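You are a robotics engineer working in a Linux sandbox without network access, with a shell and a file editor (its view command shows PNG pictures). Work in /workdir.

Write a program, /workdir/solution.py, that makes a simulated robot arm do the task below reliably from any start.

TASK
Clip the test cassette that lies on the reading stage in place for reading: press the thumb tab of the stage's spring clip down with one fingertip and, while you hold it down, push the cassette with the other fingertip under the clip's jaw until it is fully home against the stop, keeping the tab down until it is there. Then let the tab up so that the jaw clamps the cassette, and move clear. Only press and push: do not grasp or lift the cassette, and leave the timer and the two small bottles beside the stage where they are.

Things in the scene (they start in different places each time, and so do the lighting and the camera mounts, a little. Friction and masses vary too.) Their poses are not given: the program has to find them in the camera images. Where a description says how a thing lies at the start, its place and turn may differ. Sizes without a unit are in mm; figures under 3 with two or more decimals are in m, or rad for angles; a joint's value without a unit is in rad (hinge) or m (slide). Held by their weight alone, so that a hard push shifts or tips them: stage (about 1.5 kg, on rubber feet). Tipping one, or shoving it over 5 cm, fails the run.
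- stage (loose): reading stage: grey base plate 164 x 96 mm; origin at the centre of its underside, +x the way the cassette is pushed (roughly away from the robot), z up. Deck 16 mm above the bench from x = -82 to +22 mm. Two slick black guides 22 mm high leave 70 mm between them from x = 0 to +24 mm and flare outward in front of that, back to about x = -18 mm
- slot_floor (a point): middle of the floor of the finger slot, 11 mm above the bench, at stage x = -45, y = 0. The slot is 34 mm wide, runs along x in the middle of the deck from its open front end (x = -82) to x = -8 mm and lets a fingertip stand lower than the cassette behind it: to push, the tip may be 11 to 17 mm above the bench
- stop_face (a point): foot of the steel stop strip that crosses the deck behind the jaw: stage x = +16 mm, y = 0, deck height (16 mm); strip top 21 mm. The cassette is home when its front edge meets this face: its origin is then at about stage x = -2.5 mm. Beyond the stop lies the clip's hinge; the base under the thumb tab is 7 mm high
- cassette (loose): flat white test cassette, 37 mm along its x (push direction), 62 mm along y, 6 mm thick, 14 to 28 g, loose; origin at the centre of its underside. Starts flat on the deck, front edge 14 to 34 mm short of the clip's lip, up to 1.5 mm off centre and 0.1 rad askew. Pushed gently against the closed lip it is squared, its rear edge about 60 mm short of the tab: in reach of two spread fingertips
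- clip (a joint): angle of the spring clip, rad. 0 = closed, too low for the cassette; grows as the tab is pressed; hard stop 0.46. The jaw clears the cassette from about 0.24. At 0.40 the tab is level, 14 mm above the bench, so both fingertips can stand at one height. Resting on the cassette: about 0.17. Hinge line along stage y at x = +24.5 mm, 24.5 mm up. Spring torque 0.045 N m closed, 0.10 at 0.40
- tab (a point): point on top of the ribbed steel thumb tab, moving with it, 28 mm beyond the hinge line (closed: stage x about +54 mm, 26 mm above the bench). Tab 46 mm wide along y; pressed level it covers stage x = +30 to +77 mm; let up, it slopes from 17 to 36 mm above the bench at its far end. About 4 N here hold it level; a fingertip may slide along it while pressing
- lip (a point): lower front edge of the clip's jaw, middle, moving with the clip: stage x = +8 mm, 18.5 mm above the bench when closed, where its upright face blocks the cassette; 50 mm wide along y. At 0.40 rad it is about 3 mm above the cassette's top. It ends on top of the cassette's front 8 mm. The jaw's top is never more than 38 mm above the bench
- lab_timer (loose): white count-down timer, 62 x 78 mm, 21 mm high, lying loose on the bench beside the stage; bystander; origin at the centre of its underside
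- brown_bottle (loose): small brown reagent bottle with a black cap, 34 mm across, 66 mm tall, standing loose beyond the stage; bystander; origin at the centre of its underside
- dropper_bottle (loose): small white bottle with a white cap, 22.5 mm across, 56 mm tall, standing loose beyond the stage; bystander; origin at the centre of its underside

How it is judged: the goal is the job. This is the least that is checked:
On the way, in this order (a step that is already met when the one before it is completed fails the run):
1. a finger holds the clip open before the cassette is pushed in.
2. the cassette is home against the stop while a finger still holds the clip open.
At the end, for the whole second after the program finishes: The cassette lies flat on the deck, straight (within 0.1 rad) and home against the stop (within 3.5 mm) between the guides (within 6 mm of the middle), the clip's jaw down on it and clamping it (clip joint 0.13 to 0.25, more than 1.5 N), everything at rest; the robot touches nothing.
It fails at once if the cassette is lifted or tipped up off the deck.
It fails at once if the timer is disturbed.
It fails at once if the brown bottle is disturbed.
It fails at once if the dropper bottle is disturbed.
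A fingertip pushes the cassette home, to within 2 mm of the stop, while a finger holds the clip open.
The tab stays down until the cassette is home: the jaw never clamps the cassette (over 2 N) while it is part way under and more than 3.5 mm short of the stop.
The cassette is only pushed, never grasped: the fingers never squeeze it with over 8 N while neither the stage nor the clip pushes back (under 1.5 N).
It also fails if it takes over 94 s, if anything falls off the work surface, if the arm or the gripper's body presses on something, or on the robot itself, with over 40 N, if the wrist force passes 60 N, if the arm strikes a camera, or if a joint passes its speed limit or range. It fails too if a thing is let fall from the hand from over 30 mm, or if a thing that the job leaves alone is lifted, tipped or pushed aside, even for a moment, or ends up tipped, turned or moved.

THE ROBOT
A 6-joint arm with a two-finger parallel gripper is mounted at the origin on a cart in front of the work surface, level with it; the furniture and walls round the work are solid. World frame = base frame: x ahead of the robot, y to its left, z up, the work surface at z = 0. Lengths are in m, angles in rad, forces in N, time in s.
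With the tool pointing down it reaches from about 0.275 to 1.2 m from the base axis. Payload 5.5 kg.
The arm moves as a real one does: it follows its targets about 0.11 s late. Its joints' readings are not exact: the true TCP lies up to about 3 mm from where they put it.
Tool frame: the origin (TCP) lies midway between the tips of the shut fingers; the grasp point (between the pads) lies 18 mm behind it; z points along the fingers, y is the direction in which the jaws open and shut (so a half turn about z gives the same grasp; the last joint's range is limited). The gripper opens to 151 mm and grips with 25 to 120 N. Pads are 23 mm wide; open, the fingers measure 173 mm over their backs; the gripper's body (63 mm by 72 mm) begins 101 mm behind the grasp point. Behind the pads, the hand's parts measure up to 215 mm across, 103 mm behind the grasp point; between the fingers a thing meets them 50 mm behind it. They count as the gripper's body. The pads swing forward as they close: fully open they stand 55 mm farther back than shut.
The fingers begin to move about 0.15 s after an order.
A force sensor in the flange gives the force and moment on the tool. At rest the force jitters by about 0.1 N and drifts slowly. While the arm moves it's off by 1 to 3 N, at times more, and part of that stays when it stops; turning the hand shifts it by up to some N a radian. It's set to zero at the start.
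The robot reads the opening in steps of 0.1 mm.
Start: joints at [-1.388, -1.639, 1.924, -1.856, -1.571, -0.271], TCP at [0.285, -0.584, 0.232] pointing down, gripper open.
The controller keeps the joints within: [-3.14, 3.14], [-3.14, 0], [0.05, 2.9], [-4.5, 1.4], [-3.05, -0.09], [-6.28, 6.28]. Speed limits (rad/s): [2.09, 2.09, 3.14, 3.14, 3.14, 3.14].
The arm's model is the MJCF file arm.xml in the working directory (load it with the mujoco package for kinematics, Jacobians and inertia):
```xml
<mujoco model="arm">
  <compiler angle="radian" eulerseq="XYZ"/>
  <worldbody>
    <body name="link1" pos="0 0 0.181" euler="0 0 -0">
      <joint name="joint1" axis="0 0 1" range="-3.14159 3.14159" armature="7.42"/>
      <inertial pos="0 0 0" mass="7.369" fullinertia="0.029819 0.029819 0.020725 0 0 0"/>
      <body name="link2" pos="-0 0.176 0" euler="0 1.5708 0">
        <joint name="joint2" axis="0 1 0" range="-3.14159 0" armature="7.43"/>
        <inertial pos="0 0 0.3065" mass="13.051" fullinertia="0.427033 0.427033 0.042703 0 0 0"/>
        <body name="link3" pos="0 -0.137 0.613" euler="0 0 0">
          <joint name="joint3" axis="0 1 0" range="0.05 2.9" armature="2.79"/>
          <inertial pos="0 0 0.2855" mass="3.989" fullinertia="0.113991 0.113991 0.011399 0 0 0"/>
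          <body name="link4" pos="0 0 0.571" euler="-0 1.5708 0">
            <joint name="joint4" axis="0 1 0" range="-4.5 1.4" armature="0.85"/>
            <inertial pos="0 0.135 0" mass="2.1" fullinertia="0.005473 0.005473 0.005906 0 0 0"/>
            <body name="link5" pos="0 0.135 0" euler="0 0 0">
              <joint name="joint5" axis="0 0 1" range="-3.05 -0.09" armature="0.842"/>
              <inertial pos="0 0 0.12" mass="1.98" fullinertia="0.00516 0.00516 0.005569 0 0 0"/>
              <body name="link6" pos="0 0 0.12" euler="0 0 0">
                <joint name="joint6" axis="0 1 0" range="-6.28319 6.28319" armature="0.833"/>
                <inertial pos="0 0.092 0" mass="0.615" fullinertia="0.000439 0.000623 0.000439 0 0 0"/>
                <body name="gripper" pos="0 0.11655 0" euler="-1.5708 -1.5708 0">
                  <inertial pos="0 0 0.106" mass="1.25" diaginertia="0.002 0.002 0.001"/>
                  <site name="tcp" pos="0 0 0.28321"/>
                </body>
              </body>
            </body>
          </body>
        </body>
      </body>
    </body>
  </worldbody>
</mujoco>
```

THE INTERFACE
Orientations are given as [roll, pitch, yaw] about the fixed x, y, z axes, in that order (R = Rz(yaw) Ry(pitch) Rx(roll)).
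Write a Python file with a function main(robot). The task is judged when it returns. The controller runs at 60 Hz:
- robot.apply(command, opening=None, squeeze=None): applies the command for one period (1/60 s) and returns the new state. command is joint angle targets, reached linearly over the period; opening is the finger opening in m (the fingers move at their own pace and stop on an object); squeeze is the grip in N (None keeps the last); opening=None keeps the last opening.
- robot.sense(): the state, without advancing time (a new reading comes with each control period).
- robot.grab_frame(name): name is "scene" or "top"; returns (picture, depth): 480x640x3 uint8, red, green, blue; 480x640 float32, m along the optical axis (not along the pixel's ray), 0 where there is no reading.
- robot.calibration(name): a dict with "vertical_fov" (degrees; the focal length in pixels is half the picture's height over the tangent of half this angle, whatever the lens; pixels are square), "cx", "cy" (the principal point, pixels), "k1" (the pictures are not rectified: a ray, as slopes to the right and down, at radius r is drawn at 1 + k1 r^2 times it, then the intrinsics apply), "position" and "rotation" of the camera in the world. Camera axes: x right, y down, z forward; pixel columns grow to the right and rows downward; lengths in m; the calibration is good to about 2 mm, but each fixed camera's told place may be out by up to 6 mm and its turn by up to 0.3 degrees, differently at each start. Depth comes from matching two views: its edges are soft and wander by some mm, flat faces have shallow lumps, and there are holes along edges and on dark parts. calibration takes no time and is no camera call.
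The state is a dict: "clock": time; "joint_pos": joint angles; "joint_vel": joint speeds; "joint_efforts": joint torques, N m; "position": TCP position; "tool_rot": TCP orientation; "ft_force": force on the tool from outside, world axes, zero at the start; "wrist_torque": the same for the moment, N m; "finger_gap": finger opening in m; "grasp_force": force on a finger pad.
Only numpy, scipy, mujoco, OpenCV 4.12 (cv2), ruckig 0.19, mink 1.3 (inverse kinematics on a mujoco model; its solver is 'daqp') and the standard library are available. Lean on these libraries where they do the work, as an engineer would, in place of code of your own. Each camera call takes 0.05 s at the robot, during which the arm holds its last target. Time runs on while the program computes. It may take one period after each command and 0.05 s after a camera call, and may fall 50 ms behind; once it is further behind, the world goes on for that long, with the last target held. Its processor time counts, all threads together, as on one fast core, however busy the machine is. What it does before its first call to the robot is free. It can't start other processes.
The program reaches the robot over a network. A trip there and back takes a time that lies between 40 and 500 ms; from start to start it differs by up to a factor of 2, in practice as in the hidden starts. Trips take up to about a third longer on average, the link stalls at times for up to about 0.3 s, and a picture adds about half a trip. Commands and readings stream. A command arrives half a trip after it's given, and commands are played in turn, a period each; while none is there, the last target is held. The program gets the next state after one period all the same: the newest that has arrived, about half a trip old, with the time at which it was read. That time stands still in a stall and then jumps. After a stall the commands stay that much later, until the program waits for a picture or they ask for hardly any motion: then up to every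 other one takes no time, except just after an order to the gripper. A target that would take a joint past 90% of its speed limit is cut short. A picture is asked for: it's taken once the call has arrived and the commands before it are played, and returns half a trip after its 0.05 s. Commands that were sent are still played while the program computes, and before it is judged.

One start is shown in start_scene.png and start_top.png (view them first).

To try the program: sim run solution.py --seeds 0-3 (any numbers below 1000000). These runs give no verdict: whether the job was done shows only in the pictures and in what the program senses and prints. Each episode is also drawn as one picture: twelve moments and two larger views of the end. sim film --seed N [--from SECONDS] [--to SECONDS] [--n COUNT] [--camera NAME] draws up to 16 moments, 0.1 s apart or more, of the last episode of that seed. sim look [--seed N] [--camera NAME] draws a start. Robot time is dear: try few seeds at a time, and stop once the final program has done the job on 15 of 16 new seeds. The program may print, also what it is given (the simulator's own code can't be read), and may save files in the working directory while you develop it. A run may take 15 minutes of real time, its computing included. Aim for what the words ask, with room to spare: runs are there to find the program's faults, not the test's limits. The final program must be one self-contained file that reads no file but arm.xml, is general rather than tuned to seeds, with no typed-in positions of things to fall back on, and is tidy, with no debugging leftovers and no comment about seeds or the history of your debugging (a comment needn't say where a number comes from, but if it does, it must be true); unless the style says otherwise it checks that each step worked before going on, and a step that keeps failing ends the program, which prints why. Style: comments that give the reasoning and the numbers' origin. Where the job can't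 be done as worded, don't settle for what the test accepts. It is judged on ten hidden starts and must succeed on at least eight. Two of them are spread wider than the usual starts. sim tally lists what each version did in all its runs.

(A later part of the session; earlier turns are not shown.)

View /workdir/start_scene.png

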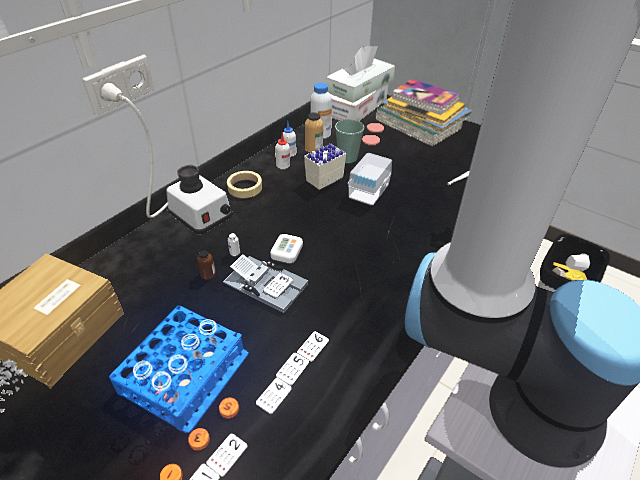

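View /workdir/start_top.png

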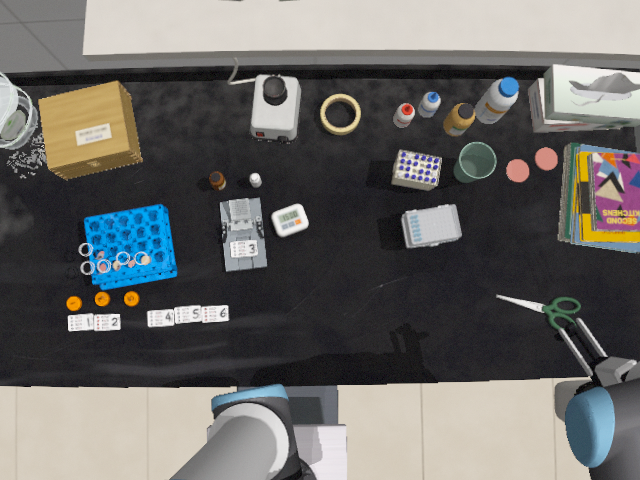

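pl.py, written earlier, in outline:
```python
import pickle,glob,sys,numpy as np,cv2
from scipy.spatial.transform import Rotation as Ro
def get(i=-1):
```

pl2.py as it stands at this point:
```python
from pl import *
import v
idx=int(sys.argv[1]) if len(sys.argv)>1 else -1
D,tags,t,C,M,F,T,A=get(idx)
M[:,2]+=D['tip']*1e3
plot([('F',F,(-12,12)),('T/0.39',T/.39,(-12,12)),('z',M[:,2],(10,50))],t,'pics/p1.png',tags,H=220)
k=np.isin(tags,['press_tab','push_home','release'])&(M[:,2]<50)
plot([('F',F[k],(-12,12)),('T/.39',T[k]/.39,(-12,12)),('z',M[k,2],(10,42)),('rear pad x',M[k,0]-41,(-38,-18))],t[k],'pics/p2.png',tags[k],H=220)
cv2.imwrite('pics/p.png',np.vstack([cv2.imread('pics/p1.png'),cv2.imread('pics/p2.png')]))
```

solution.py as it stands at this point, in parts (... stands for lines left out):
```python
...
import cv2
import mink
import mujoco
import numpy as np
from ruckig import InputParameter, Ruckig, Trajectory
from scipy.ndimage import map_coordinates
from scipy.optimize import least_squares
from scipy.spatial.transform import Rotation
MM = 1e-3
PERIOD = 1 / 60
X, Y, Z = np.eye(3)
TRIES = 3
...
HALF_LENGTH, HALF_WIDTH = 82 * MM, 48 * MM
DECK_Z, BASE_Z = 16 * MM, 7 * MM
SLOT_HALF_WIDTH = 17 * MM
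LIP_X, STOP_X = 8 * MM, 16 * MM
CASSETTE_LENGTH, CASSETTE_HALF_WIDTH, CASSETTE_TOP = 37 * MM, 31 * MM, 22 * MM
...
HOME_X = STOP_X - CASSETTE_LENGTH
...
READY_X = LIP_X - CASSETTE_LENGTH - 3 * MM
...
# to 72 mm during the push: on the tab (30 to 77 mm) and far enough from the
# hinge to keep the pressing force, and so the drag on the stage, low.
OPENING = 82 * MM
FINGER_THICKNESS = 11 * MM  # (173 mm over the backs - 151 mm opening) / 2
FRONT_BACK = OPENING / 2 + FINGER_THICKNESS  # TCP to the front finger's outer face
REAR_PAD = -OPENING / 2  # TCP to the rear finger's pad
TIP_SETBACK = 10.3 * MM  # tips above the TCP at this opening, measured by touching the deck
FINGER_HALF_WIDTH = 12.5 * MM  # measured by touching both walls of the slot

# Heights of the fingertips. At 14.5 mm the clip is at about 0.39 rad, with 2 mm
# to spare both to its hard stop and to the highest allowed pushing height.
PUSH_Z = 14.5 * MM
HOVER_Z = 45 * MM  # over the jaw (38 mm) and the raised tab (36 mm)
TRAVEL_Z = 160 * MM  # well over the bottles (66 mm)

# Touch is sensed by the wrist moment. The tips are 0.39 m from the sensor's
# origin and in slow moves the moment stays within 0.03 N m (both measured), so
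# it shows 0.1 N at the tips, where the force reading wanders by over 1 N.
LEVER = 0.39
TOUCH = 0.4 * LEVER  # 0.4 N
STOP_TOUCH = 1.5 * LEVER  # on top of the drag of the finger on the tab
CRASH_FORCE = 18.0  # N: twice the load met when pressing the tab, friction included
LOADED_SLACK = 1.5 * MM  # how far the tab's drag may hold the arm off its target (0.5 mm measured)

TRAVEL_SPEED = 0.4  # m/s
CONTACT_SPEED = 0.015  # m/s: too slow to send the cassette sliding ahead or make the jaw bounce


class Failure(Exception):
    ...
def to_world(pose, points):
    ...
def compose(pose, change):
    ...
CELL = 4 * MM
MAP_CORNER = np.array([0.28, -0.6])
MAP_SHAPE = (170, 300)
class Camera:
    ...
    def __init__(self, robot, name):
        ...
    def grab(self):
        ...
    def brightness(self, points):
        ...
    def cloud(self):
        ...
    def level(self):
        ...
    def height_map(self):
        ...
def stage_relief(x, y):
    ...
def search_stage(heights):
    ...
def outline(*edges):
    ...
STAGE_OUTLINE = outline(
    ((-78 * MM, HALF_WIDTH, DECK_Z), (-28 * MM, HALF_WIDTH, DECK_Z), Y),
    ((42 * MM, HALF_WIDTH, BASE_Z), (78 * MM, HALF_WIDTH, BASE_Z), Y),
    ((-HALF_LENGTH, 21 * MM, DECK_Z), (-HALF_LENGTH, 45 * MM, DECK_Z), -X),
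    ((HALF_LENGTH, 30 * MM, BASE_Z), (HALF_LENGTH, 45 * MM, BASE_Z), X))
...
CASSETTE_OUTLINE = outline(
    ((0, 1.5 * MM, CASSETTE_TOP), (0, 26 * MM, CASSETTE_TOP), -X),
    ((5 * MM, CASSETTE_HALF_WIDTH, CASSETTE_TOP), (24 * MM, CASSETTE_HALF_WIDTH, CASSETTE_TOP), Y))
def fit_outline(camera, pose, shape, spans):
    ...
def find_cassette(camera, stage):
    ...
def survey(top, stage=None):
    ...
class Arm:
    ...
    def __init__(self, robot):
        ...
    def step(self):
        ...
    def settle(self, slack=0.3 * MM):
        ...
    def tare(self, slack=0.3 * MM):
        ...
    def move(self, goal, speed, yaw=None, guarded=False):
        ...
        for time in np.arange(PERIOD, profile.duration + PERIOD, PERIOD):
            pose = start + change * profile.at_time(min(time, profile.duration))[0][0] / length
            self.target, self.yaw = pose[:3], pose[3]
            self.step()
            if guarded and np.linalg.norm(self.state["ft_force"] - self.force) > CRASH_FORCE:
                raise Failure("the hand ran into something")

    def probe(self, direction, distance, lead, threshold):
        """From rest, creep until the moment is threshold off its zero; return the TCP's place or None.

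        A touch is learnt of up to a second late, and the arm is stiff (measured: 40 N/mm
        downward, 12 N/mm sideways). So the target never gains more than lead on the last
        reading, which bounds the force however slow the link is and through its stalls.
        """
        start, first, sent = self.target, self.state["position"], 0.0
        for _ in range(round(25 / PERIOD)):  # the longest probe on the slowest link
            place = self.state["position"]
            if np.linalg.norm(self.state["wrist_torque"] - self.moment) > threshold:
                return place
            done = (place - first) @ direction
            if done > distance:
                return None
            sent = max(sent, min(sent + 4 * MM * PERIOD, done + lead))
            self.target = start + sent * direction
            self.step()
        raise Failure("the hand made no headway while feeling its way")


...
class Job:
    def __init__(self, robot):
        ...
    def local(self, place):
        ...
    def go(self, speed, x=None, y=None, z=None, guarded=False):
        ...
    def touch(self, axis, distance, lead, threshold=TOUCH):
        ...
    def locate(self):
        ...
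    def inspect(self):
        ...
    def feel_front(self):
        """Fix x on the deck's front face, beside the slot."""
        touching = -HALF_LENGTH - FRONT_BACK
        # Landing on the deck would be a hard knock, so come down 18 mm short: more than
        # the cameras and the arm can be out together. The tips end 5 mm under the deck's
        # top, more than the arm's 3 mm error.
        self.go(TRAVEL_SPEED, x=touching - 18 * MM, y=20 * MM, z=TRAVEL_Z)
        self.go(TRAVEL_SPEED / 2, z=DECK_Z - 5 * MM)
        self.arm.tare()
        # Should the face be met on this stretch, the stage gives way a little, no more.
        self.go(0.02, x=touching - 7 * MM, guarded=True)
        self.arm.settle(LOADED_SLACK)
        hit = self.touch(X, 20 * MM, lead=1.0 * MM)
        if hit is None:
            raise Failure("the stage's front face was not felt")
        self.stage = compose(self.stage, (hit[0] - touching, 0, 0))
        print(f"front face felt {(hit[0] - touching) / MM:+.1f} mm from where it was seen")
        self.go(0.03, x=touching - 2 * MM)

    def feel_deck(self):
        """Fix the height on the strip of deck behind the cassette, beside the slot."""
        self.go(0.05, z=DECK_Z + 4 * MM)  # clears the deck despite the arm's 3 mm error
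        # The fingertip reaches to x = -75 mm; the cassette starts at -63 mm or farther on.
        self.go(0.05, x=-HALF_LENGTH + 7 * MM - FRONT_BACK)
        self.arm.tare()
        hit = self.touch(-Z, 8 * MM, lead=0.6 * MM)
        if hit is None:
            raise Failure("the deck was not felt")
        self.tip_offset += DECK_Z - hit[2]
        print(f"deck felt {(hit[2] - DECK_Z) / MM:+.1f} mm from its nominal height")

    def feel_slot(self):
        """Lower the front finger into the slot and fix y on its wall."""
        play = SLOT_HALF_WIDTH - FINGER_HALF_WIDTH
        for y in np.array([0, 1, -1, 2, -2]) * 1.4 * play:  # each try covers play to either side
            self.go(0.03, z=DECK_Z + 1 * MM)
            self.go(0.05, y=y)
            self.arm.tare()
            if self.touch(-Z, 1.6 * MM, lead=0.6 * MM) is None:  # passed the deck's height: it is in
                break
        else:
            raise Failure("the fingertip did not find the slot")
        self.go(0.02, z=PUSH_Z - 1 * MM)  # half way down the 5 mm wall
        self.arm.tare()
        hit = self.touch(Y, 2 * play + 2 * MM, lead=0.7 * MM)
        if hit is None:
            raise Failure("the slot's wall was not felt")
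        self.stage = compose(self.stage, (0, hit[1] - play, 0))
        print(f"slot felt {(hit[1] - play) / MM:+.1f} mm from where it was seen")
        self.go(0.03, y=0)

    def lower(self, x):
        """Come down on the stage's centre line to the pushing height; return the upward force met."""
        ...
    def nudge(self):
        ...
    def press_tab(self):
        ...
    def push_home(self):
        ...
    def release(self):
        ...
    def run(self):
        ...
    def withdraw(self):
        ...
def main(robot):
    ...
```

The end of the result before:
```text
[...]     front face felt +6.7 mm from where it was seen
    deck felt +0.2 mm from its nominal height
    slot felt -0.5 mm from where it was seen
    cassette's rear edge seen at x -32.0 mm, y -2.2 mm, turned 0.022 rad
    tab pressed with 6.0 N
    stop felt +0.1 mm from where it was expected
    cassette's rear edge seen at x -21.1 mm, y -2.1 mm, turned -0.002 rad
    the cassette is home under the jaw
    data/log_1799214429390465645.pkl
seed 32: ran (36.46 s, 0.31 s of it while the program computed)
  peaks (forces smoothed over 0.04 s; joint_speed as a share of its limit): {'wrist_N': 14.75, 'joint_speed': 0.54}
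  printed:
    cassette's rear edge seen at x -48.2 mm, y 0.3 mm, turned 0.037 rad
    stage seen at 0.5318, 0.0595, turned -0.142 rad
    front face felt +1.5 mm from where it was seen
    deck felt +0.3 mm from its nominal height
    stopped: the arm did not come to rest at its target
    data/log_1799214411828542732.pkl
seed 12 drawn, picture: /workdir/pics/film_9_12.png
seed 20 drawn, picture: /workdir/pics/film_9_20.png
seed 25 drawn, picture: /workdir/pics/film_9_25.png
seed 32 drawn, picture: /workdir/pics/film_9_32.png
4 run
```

```bash
cd /workdir; ls data; python3 - <<'E'
from pl import *
import glob
fs=sorted(glob.glob('data/log_*')); i=[k for k,f in enumerate(fs) if '411828542732' in f][0]
D,tags,t,C,M,F,T,A=get(i)
plot([('F',F,(-12,12)),('T/.39',T/.39,(-8,8)),('c-m',C-M,(-1.5,1.5)),('y',M[:,1],(-10,25)),('z',M[:,2]+D['tip']*1e3,(10,25))],t,'pics/p.png',tags)
from solution import *
class R:
    def __init__(s,D): s.D=D
    def calibration(s,n): return s.D['cal'][n]
    def grab_frame(s,n): return s.f[1:]
rows=[]
for i in range(1,len(fs)):
    D=pickle.load(open(fs[i],'rb')); r=R(D); top=Camera(r,'top'); r.f=D['pics'][0]; p,k=survey(top)
    sd=Camera(r,'scene'); r.f=D['pics'][1]; sd.grab(); sd.level(); ps,sh=fit_outline(sd,p,STAGE_OUTLINE,(16*MM,8*MM,5*MM))
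    loc=lambda q: np.r_[to_world((0,0,-p[2]),np.r_[q[:2]-D['pose'][:2],0])[:2]*1e3,(q[2]-p[2])*1e3]
    print('top err',loc(p),'scene err',loc(ps),sh)
    col=[]
    for f in D['pics']:
        if f[0]!='top': continue
        top.grey=f[1].mean(2); q,s1=fit_outline(top,p,STAGE_OUTLINE,(12*MM,6*MM,5*MM)); k,s2=find_cassette(top,q); print('   ',loc(q)-loc(p),s1,s2)
        x,y=np.mgrid[135:-90:-.5,70:-70:-.5]*MM
        im=cv2.cvtColor(top.brightness(to_world(q,np.stack([x,y,x*0+.022],-1))).astype(np.uint8),cv2.COLOR_GRAY2BGR)
        for pt in to_world(k,CASSETTE_OUTLINE[0]): cv2.circle(im,(int(140-pt[1]*2e3),int(270-pt[0]*2e3)),1,(0,0,255))
        col.append(im)
    while len(col)<3: col.append(col[0]*0)
    rows.append(np.vstack(col))
cv2.imwrite('pics/a.png',np.hstack(rows))
E
```

View /workdir/pics/p.png

View /workdir/pics/a.png

```text
cap_1799213469276912432.pkl
cap_1799213469331132619.pkl
cap_1799213470133706811.pkl
log_1799213722735057225.pkl
log_1799214121057802913.pkl
log_1799214411828542732.pkl
log_1799214422125496448.pkl
log_1799214423775187950.pkl
log_1799214429390465645.pkl
cassette's rear edge seen at x -46.0 mm, y 0.2 mm, turned 0.048 rad
top err [2.  3.1 0. ] scene err [-4.08 -2.97 -1.07] 0.8604651162790697
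    [ 0.  0. -0.] 1.0 1.0
    [ 0.    0.01 -0.03] 1.0 1.0
    [-0.01  0.02 -0.01] 1.0 1.0
cassette's rear edge seen at x -48.2 mm, y 0.3 mm, turned 0.037 rad
top err [-0.93  2.2   0.  ] scene err [-2.11 -2.2   3.41] 0.9651162790697675
    [-0.  0. -0.] 1.0 1.0
cassette's rear edge seen at x -54.7 mm, y -3.3 mm, turned 0.099 rad
top err [ 0.54 -0.33  0.  ] scene err [-12.1    0.66   0.88] 0.7209302325581395
    [-0.  0.  0.] 1.0 1.0
    [-0.06 -0.08  0.56] 1.0 1.0
    [-0.16 -0.02  1.52] 1.0 1.0
cassette's rear edge seen at x -55.0 mm, y 0.4 mm, turned -0.075 rad
top err [-4.54  0.36  0.  ] scene err [-4.89  1.98  7.27] 0.9883720930232558
    [-0.  0. -0.] 1.0 1.0
    [-0.   -0.   -0.23] 1.0 0.96875
    [ 0.01  0.   -0.12] 1.0 1.0
cassette's rear edge seen at x -63.0 mm, y -2.5 mm, turned 0.065 rad
top err [-3.3   2.41  0.  ] scene err [-10.34  -1.4    1.92] 0.9302325581395349
    [ 0. -0.  0.] 1.0 1.0
    [0.06 0.   0.81] 1.0 1.0
    [0.09 0.   0.77] 1.0 1.0
```

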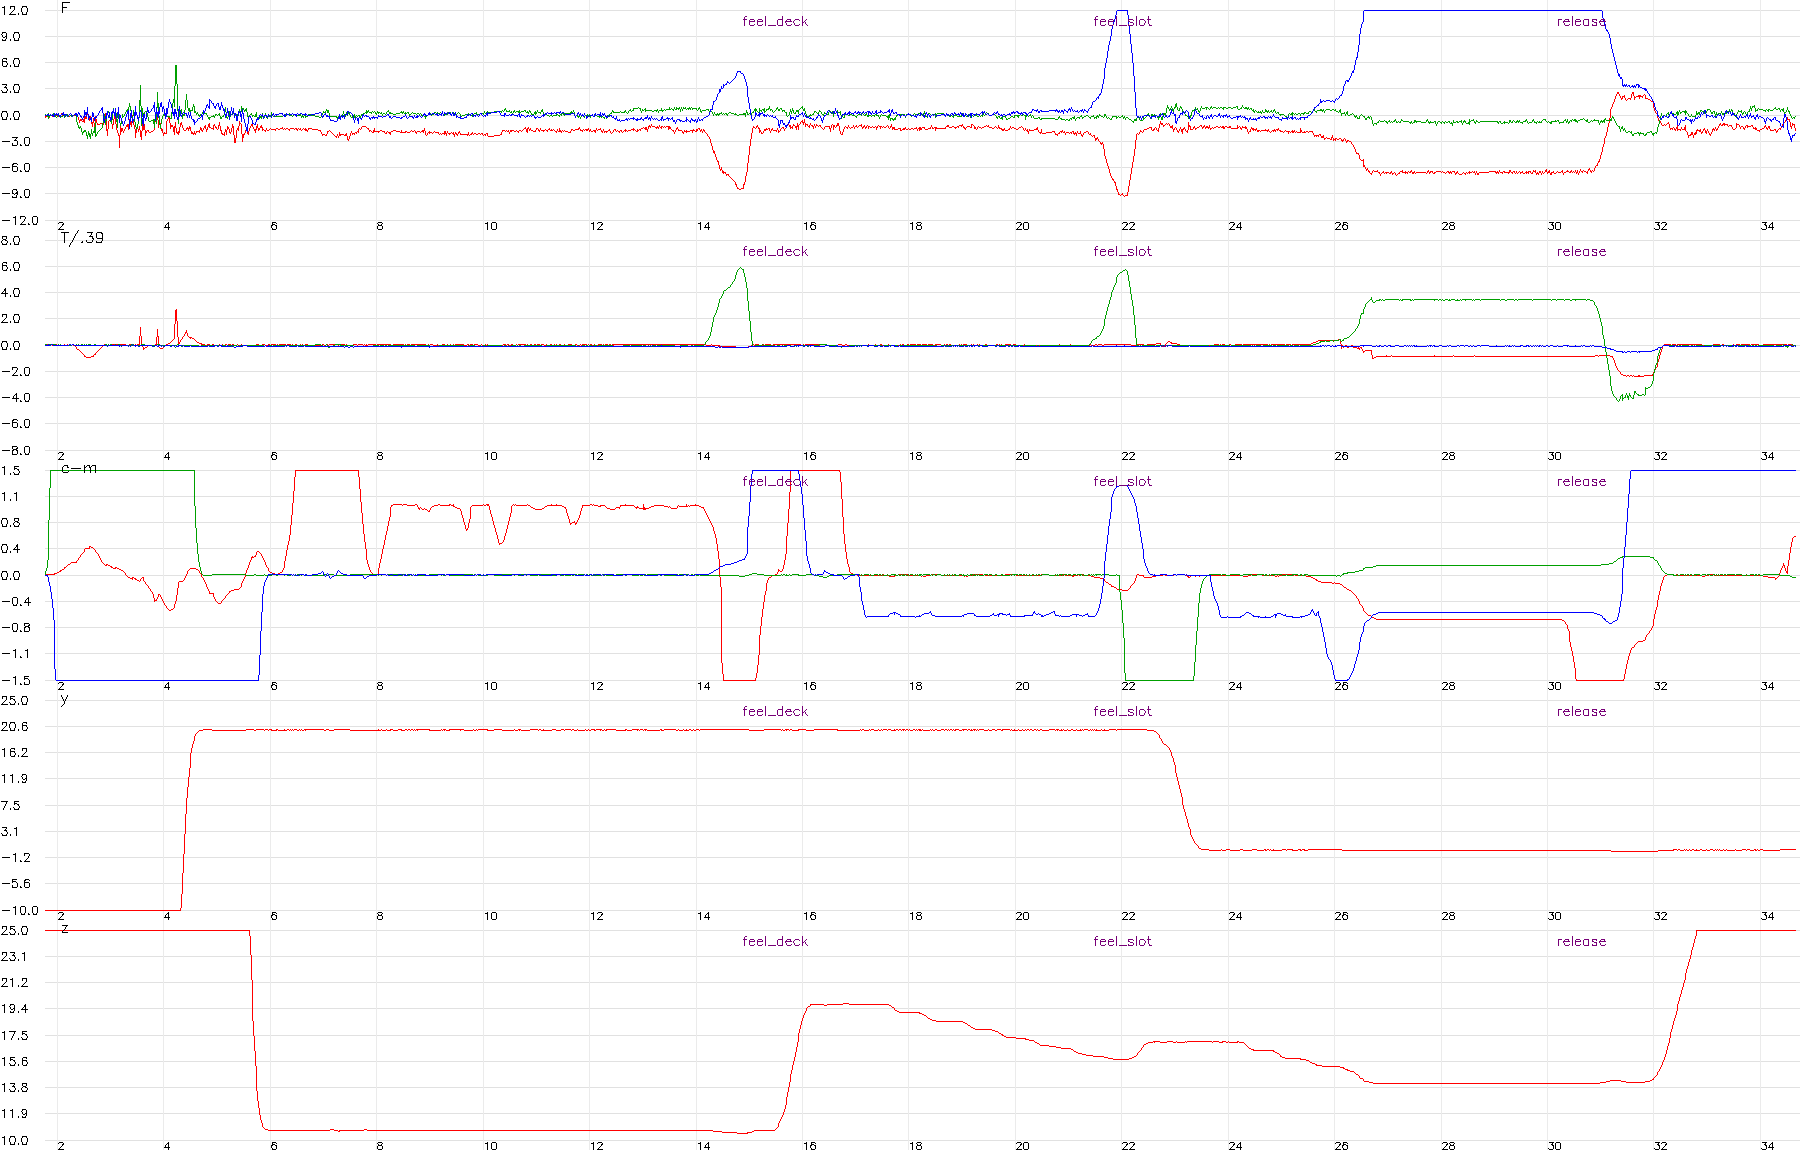

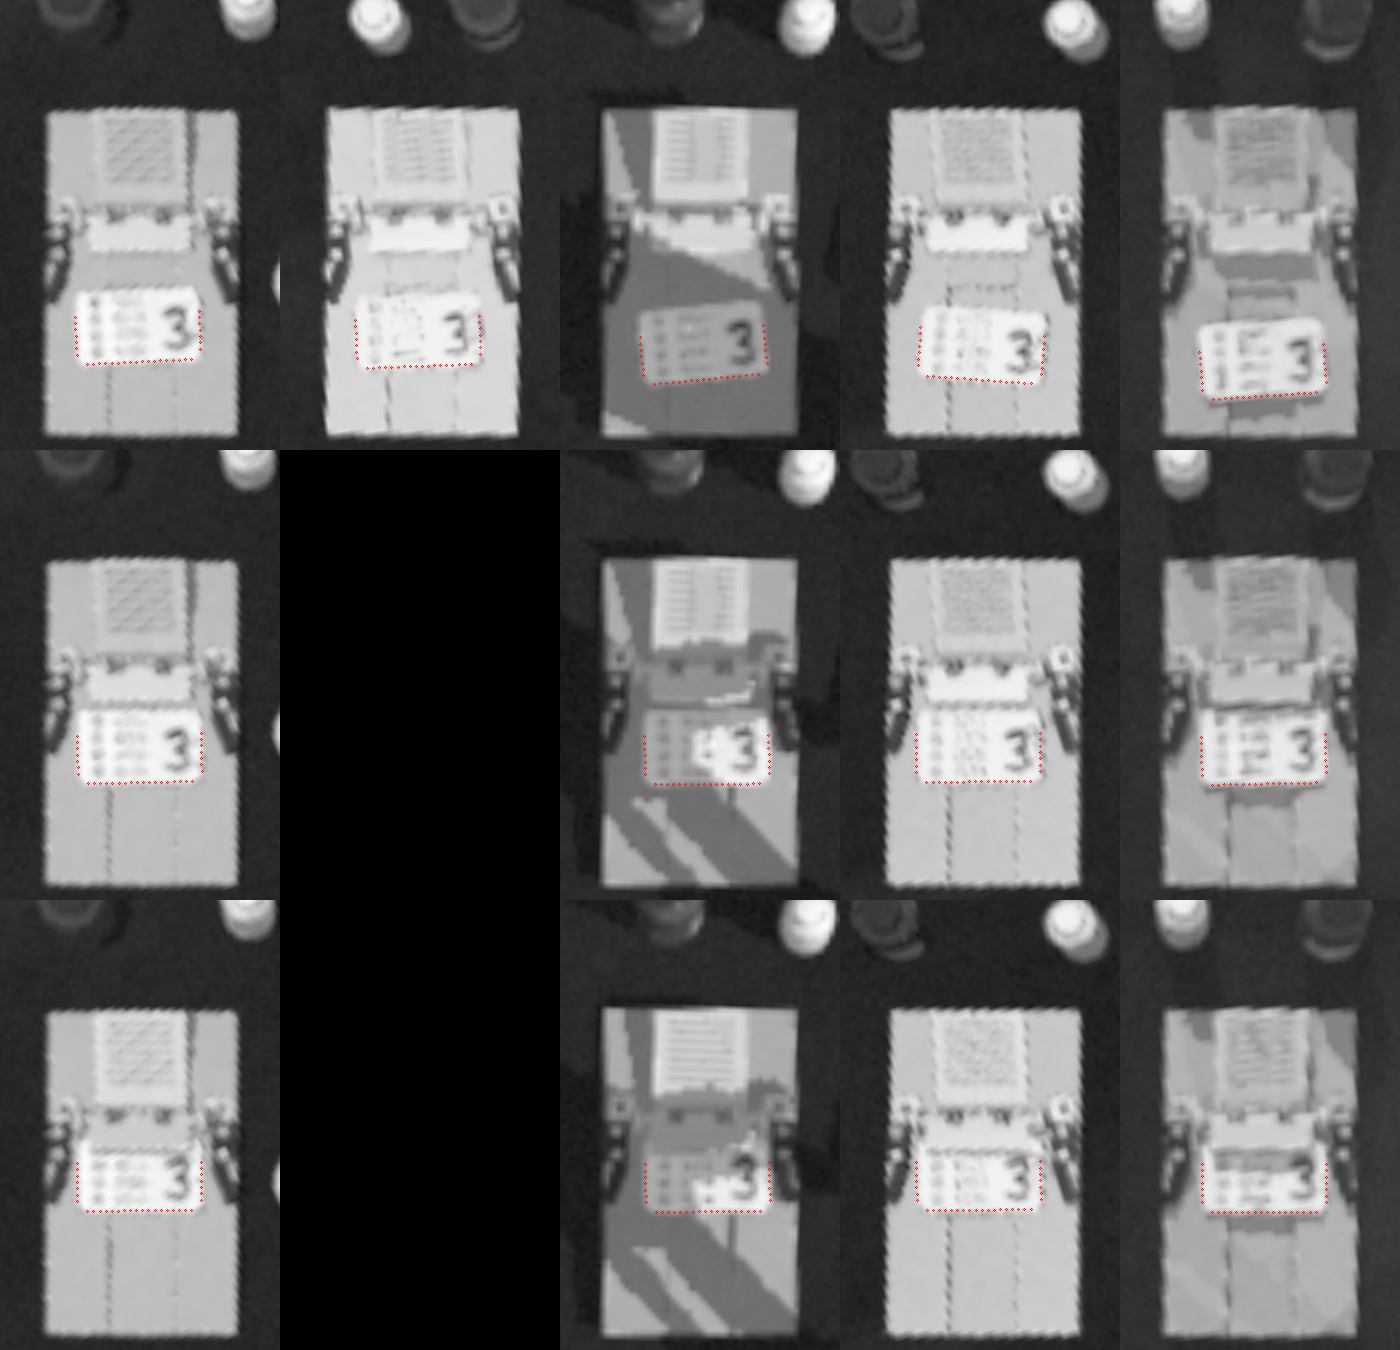

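```bash
cd /workdir; cat > e2_main.py <<'E'

def _run(self):
    self.locate(); self.feel_front(); self.feel_deck()
    self.go(0.03,z=DECK_Z+2*MM)
    for ins,depth in ((3,2.5),(10,2.5),(10,0.7),(10,4.2)):
        self.go(0.05,y=-1.5*MM); self.go(0.03,x=-HALF_LENGTH+ins*MM-FRONT_BACK); self.go(0.02,z=DECK_Z-depth*MM)
        out=[]
        for d in ((Y,-Y) if ins==10 and depth==2.5 else (Y,)):
            self.go(0.03,y=(-1.5+2.5*d[1])*MM)
            self.arm.tare(); h=self.touch(d,8*MM,lead=0.7*MM); out.append(None if h is None else round(h[1]/MM,2)); self.go(0.03,y=-1.5*MM)
        print(ins,depth,out)
    self.go(0.1,z=0.06)
Job.run=_run
E
cat solution.py e2_main.py wrap.py > e2.py; sim run e2.py --seeds 1; python3 - <<'E'
from pl import *
import glob
np.set_printoptions(precision=3)
fs=sorted(glob.glob('data/log_*')); i=[k for k,f in enumerate(fs) if '411828542732' in f][0]
D,tags,t,C,M,F,T,A=get(i); z=[0,0,D['tip']*1e3]
b=(t>23.8)&(t<25)
for k in np.nonzero(((t>25.3)&(t<27))|((t>30.7)&(t<32.3)))[0][::5]: print(round(t[k],2),M[k]+z,F[k]-F[b].mean(0),T[k]-T[b].mean(0),A[k,13:15])
E
```

```text
seed 1: ran (40.78 s, 0.25 s of it while the program computed)
  peaks (forces smoothed over 0.04 s; joint_speed as a share of its limit): {'wrist_N': 13.9, 'joint_speed': 0.41}
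  printed:
    cassette's rear edge seen at x -56.2 mm, y -0.1 mm, turned -0.019 rad
    stage seen at 0.5752, -0.0205, turned 0.358 rad
    front face felt +0.7 mm from where it was seen
    deck felt +0.1 mm from its nominal height
    3 2.5 [np.float64(2.28)]
    10 2.5 [np.float64(2.11), np.float64(-7.15)]
    10 0.7 [np.float64(3.14)]
    10 4.2 [np.float64(2.09)]
    data/log_1799214552408664733.pkl
seed 1 drawn, picture: /workdir/pics/film_10_1.png
1 run
25.32 [-126.997    0.001   15.792] [-0.334 -0.44  -0.193] [ 0.006 -0.002 -0.001] [0.082 0.002]
25.38 [-126.997   -0.001   15.784] [-0.213 -0.397  0.026] [-0.    -0.003 -0.001] [0.082 0.002]
25.46 [-126.99    -0.001   15.725] [-0.4   -0.291 -0.03 ] [ 0.015 -0.005 -0.012] [0.082 0.02 ]
25.58 [-126.961    0.004   15.498] [-0.281 -0.336  0.505] [0.049 0.021 0.004] [0.082 0.297]
25.67 [-126.926    0.009   15.353] [-0.745 -0.276  1.225] [0.098 0.073 0.013] [0.082 0.586]
25.7 [-126.913    0.009   15.321] [-0.808 -0.016  1.365] [0.115 0.084 0.014] [0.082 0.665]
25.78 [-126.897    0.011   15.285] [-0.987 -0.143  1.848] [0.124 0.129 0.019] [0.082 0.749]
25.86 [-126.889    0.012   15.279] [-1.013  0.001  1.926] [0.119 0.139 0.019] [0.082 0.765]
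26.02 [-126.883    0.011   15.263] [-1.335  0.035  2.076] [0.136 0.15  0.013] [0.082 0.807]
26.09 [-126.872    0.012   15.229] [-1.064 -0.175  2.298] [0.157 0.179 0.016] [0.082 0.901]
26.18 [-126.831   -0.019   15.109] [-1.315 -0.414  3.362] [-0.064  0.176 -0.015] [0.082 1.111]
26.22 [-126.808   -0.024   15.036] [-1.578 -0.282  4.189] [-0.014  0.222  0.002] [0.082 1.322]
26.26 [-126.786   -0.031   14.989] [-1.314 -0.605  4.084] [-0.072  0.255 -0.003] [0.082 1.445]
26.41 [-126.686   -0.048   14.707] [-2.735 -0.656  6.838] [-0.062  0.522  0.012] [0.082 2.441]
26.49 [-126.58    -0.068   14.427] [-3.417 -0.613  9.87 ] [-0.082  0.848  0.014] [0.082 3.618]
26.58 [-126.461   -0.1     14.185] [-4.437 -1.043 12.57 ] [-0.17   1.198  0.023] [0.082 4.722]
26.67 [-126.415   -0.103   14.121] [-5.086 -0.722 13.681] [-0.173  1.375  0.035] [0.082 5.072]
26.74 [-126.382   -0.129   14.062] [-4.814 -1.554 13.586] [-0.382  1.301  0.006] [0.082 5.237]
26.83 [-126.368   -0.138   14.041] [-4.941 -1.213 13.963] [-0.342  1.358  0.014] [0.082 5.317]
26.92 [-126.365   -0.138   14.04 ] [-4.818 -1.321 13.732] [-0.335  1.358  0.008] [0.082 5.325]
30.71 [-126.363   -0.139   14.041] [-4.871 -1.258 13.973] [-0.342  1.363  0.01 ] [0.082 5.324]
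30.79 [-126.367   -0.138   14.039] [-4.535 -1.389 14.022] [-0.341  1.37   0.008] [0.082 5.321]
30.88 [-126.381   -0.137   14.044] [-4.764 -1.258 13.655] [-0.336  1.287  0.011] [0.082 5.267]
30.94 [-126.432   -0.141   14.058] [-4.099 -1.247 13.525] [-0.331  1.073  0.01 ] [0.082 5.069]
31.02 [-126.571   -0.143   14.094] [-2.605 -1.4   12.134] [-0.33   0.535 -0.018] [0.082 4.566]
31.07 [-126.666   -0.149   14.124] [-1.608 -1.447 10.97 ] [-0.314  0.151 -0.025] [0.082 4.219]
31.14 [-126.889   -0.155   14.189] [ 0.391 -1.207  9.651] [-0.327 -0.619 -0.055] [0.082 3.487]
31.22 [-127.2     -0.17    14.265] [ 2.757 -0.8    7.58 ] [-0.34  -1.422 -0.09 ] [0.082 2.732]
31.38 [-128.169   -0.251   14.205] [ 3.429 -1.977  4.515] [-0.873 -1.487 -0.16 ] [0.082 2.14 ]
31.45 [-128.542   -0.266   14.156] [ 3.872 -2.176  3.719] [-0.901 -1.54  -0.163] [0.082 2.061]
31.53 [-128.859   -0.27    14.121] [ 3.498 -2.441  3.608] [-0.934 -1.432 -0.157] [0.082 2.014]
31.63 [-128.976   -0.27    14.115] [ 3.332 -2.696  3.621] [-0.93  -1.354 -0.158] [0.082 1.946]
31.72 [-129.046   -0.268   14.093] [ 3.732 -2.738  3.393] [-0.93  -1.468 -0.151] [0.082 1.992]
31.73 [-129.049   -0.269   14.092] [ 3.521 -2.946  3.51 ] [-0.924 -1.462 -0.166] [0.082 1.987]
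31.82 [-129.067   -0.267   14.136] [ 3.955 -2.959  3.253] [-0.925 -1.463 -0.157] [0.082 1.863]
31.95 [-129.223   -0.254   14.26 ] [ 3.184 -2.492  2.288] [-0.897 -1.174 -0.145] [0.082 1.56 ]
32.03 [-129.478   -0.214   14.517] [ 1.875 -2.569  0.956] [-0.745 -0.63  -0.1  ] [0.082 1.007]
32.08 [-129.612   -0.18    14.748] [ 1.426 -2.073  0.157] [-0.565 -0.376 -0.052] [0.082 0.662]
32.16 [-129.905   -0.07    15.435] [ 0.362 -0.835  0.053] [-0.075 -0.008  0.01 ] [0.082 0.078]
32.28 [-130.01    -0.003   17.063] [ 0.46  -0.728  0.246] [0.006 0.007 0.013] [0.082 0.   ]
```

```bash
cd /workdir; cat > t4.py <<'E'
from pl import *
from solution import *
import io,contextlib
class R:
    def __init__(s,D): s.D=D
    def calibration(s,n): return s.D['cal'][n]
    def grab_frame(s,n): return s.f[1:]
fs=sorted(glob.glob('data/log_*'))
for f in fs[1:]:
    D=pickle.load(open(f,'rb')); r=R(D); top=Camera(r,'top'); r.f=D['pics'][0]
    with contextlib.redirect_stdout(io.StringIO()): p,k=survey(top)
    sd=Camera(r,'scene'); r.f=D['pics'][1]; sd.grab(); sd.level()
    tr=compose(D['pose'],(0,{'2732':-.0055,'4733':-.0025}.get(f[-8:-4],0),0))
    loc=lambda q: np.r_[to_world((0,0,-p[2]),np.r_[q[:2]-tr[:2],0])[:2]*1e3,(q[2]-p[2])*1e3]
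    ps,sh=fit_outline(sd,p,STAGE_OUTLINE,(16*MM,8*MM,5*MM))
    P,N=STAGE_OUTLINE; far=((to_world(p,P)-sd.origin)*to_world((0,0,p[2]),N)).sum(1)>0
    pf,sf=fit_outline(sd,p,(P[far],N[far]),(16*MM,8*MM,5*MM))
    P2=P.copy(); P2[~far,2]=0.002
    pb,sb=fit_outline(sd,p,(P2,N),(16*MM,8*MM,5*MM))
    print(loc(p),loc(ps),round(sh,2),loc(pf),round(sf,2),loc(pb),round(sb,2))
E
python3 t4.py
```

```text
[2.  3.1 0. ] [-4.08 -2.97 -1.07] 0.86 [-5.   -3.16  4.09] 0.95 [ 2.39 -4.1  -3.57] 0.67
[-0.93  7.7   0.  ] [-2.11  3.3   3.41] 0.97 [-2.14  3.23  1.87] 0.93 [4.12 2.56 0.06] 0.83
[ 0.54 -0.33  0.  ] [-12.1    0.66   0.88] 0.72 [7.88 0.84 4.53] 0.78 [-6.32 -0.04  1.07] 0.79
[-4.54  0.36  0.  ] [-4.89  1.98  7.27] 0.99 [-5.46  2.2   7.42] 0.98 [-3.94  1.74  4.88] 0.7
[-3.3   2.41  0.  ] [-10.34  -1.4    1.92] 0.93 [-10.95  -1.51  -1.5 ] 0.93 [-8.31 -2.44  7.49] 0.63
[-2.45  5.31  0.  ] [ 1.12 -0.31  9.73] 0.98 [ 0.83 -0.49  2.48] 1.0 [ 3.08 -1.24  5.89] 0.69
```

```bash
cd /workdir; python3 - <<'E'
s=open('solution.py').read()
def rep(a,b):
    global s
    assert s.count(a)==1,a
    s=s.replace(a,b)
rep('''    def probe(self, direction, distance, lead, threshold):
        """From rest, creep until the moment is threshold off its zero; return the TCP's place or None.
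''','''    def resistance(self, direction):
        """Force on the fingertips against a level or downward motion, in N."""
        moment = self.state["wrist_torque"] - self.moment
        if direction[2] == 0:
            return moment @ np.cross(Z, direction) / LEVER
        # A press from above has little lever, but the arm gives way sideways under it and the
        # tip's friction shows in the moment. The noisier force reading is the backstop.
        return max(np.linalg.norm(moment) / LEVER, self.state["ft_force"][2] - self.force[2] - FORCE_NOISE)

    def probe(self, direction, distance, lead, threshold):
        """From rest, creep until the resistance passes threshold; return the TCP's place, or None.
''')
rep('if np.linalg.norm(self.state["wrist_torque"] - self.moment) > threshold:','if self.resistance(direction) > threshold:')
rep('if direction[2] == 0:','if abs(direction[2]) < 0.5:')
rep('''TOUCH = 0.4 * LEVER  # 0.4 N
STOP_TOUCH = 1.5 * LEVER  # on top of the drag of the finger on the tab
''','''FORCE_NOISE = 3.0  # N: the most that the force reading is usually off while moving
TOUCH = 0.4  # N
STOP_TOUCH = 1.5  # N on top of the tab's drag, whose stick-slip peaks measure 0.6 N
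''')
i=s.index('    def feel_slot'); j=s.index('        if hit is None:\n            raise Failure("the slot\'s wall')
s=s[:i]+'''    def feel_slot(self):
        """Bring the front finger into the slot and fix y on its wall."""
        # Enter by the open end: from above, a near miss would wedge the tip's round corner on the edge.
        outside = -HALF_LENGTH - 1.5 * MM - FRONT_BACK
        self.go(0.03, x=outside, y=0, z=DECK_Z + 2 * MM) if False else None
        play = SLOT_HALF_WIDTH - FINGER_HALF_WIDTH
        for y in np.array([0, -1, 1, -2, 2]) * 1.4 * play:  # each try covers play to either side
            self.go(0.05, x=outside)
            self.go(0.05, y=y, z=DECK_Z - 2.5 * MM)  # half way down the 5 mm wall
            self.arm.tare()
            if self.touch(X, 4.5 * MM, lead=1.0 * MM) is None:  # 3 mm past the front face: it is in
                break
        else:
            raise Failure("the fingertip did not find the slot")
        self.arm.settle(LOADED_SLACK)  # no new zero: the finger may be brushing a wall
        hit = self.touch(Y, 2 * play + 2 * MM, lead=0.7 * MM)
'''.replace('        self.go(0.03, x=outside, y=0, z=DECK_Z + 2 * MM) if False else None\n','')+s[j:]
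rep('''from its nominal height")
''','''from its nominal height")
        self.go(0.03, z=DECK_Z + 1.5 * MM)
''')
rep('hit = self.touch(X, 20 * MM, lead=1.0 * MM)','hit = self.touch(X, 24 * MM, lead=1.0 * MM)')
rep("# The fingertip reaches to x = -75 mm; the cassette starts at -63 mm or farther on.","# The fingertip reaches to x = -75 mm; the cassette's rear edge starts at -63 mm or farther on.")
rep("FINGER_HALF_WIDTH = 12.5 * MM","FINGER_HALF_WIDTH = 12.4 * MM")
open('solution.py','w').write(s)
E
cat solution.py wrap.py > dev.py; sim run dev.py --seeds 32,0; python3 pl2.py -2; cp pics/p.png pics/q.png;  python3 pl2.py -1
```

View /workdir/pics/q.png

```text
seed 32: ran (65.34 s, 0.31 s of it while the program computed)
  peaks (forces smoothed over 0.04 s; joint_speed as a share of its limit): {'wrist_N': 14.75, 'joint_speed': 0.54}
  printed:
    cassette's rear edge seen at x -48.2 mm, y 0.3 mm, turned 0.037 rad
    stage seen at 0.5318, 0.0595, turned -0.142 rad
    front face felt +1.5 mm from where it was seen
    deck felt +0.3 mm from its nominal height
    slot felt -6.1 mm from where it was seen
    cassette's rear edge seen at x -31.1 mm, y 0.3 mm, turned 0.012 rad
    tab pressed with 4.7 N
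    stop felt +0.1 mm from where it was expected
    cassette's rear edge seen at x -19.9 mm, y 0.2 mm, turned 0.018 rad
    the cassette is home under the jaw
    data/log_1799214657644604110.pkl
seed 0: ran (62.33 s, 0.29 s of it while the program computed)
  peaks (forces smoothed over 0.04 s; joint_speed as a share of its limit): {'wrist_N': 12.72, 'joint_speed': 0.46}
  printed:
    cassette's rear edge seen at x -46.0 mm, y 0.2 mm, turned 0.048 rad
    stage seen at 0.6097, -0.0363, turned -0.390 rad
    front face felt +1.0 mm from where it was seen
    deck felt +0.4 mm from its nominal height
    slot felt +0.0 mm from where it was seen
    cassette's rear edge seen at x -31.3 mm, y -0.2 mm, turned 0.025 rad
    tab pressed with 6.1 N
    stop felt +0.1 mm from where it was expected
    cassette's rear edge seen at x -20.5 mm, y 0.1 mm, turned 0.008 rad
    the cassette is home under the jaw
    data/log_1799214658595181814.pkl
seed 0 drawn, picture: /workdir/pics/film_12_0.png
seed 32 drawn, picture: /workdir/pics/film_12_32.png
2 run
```

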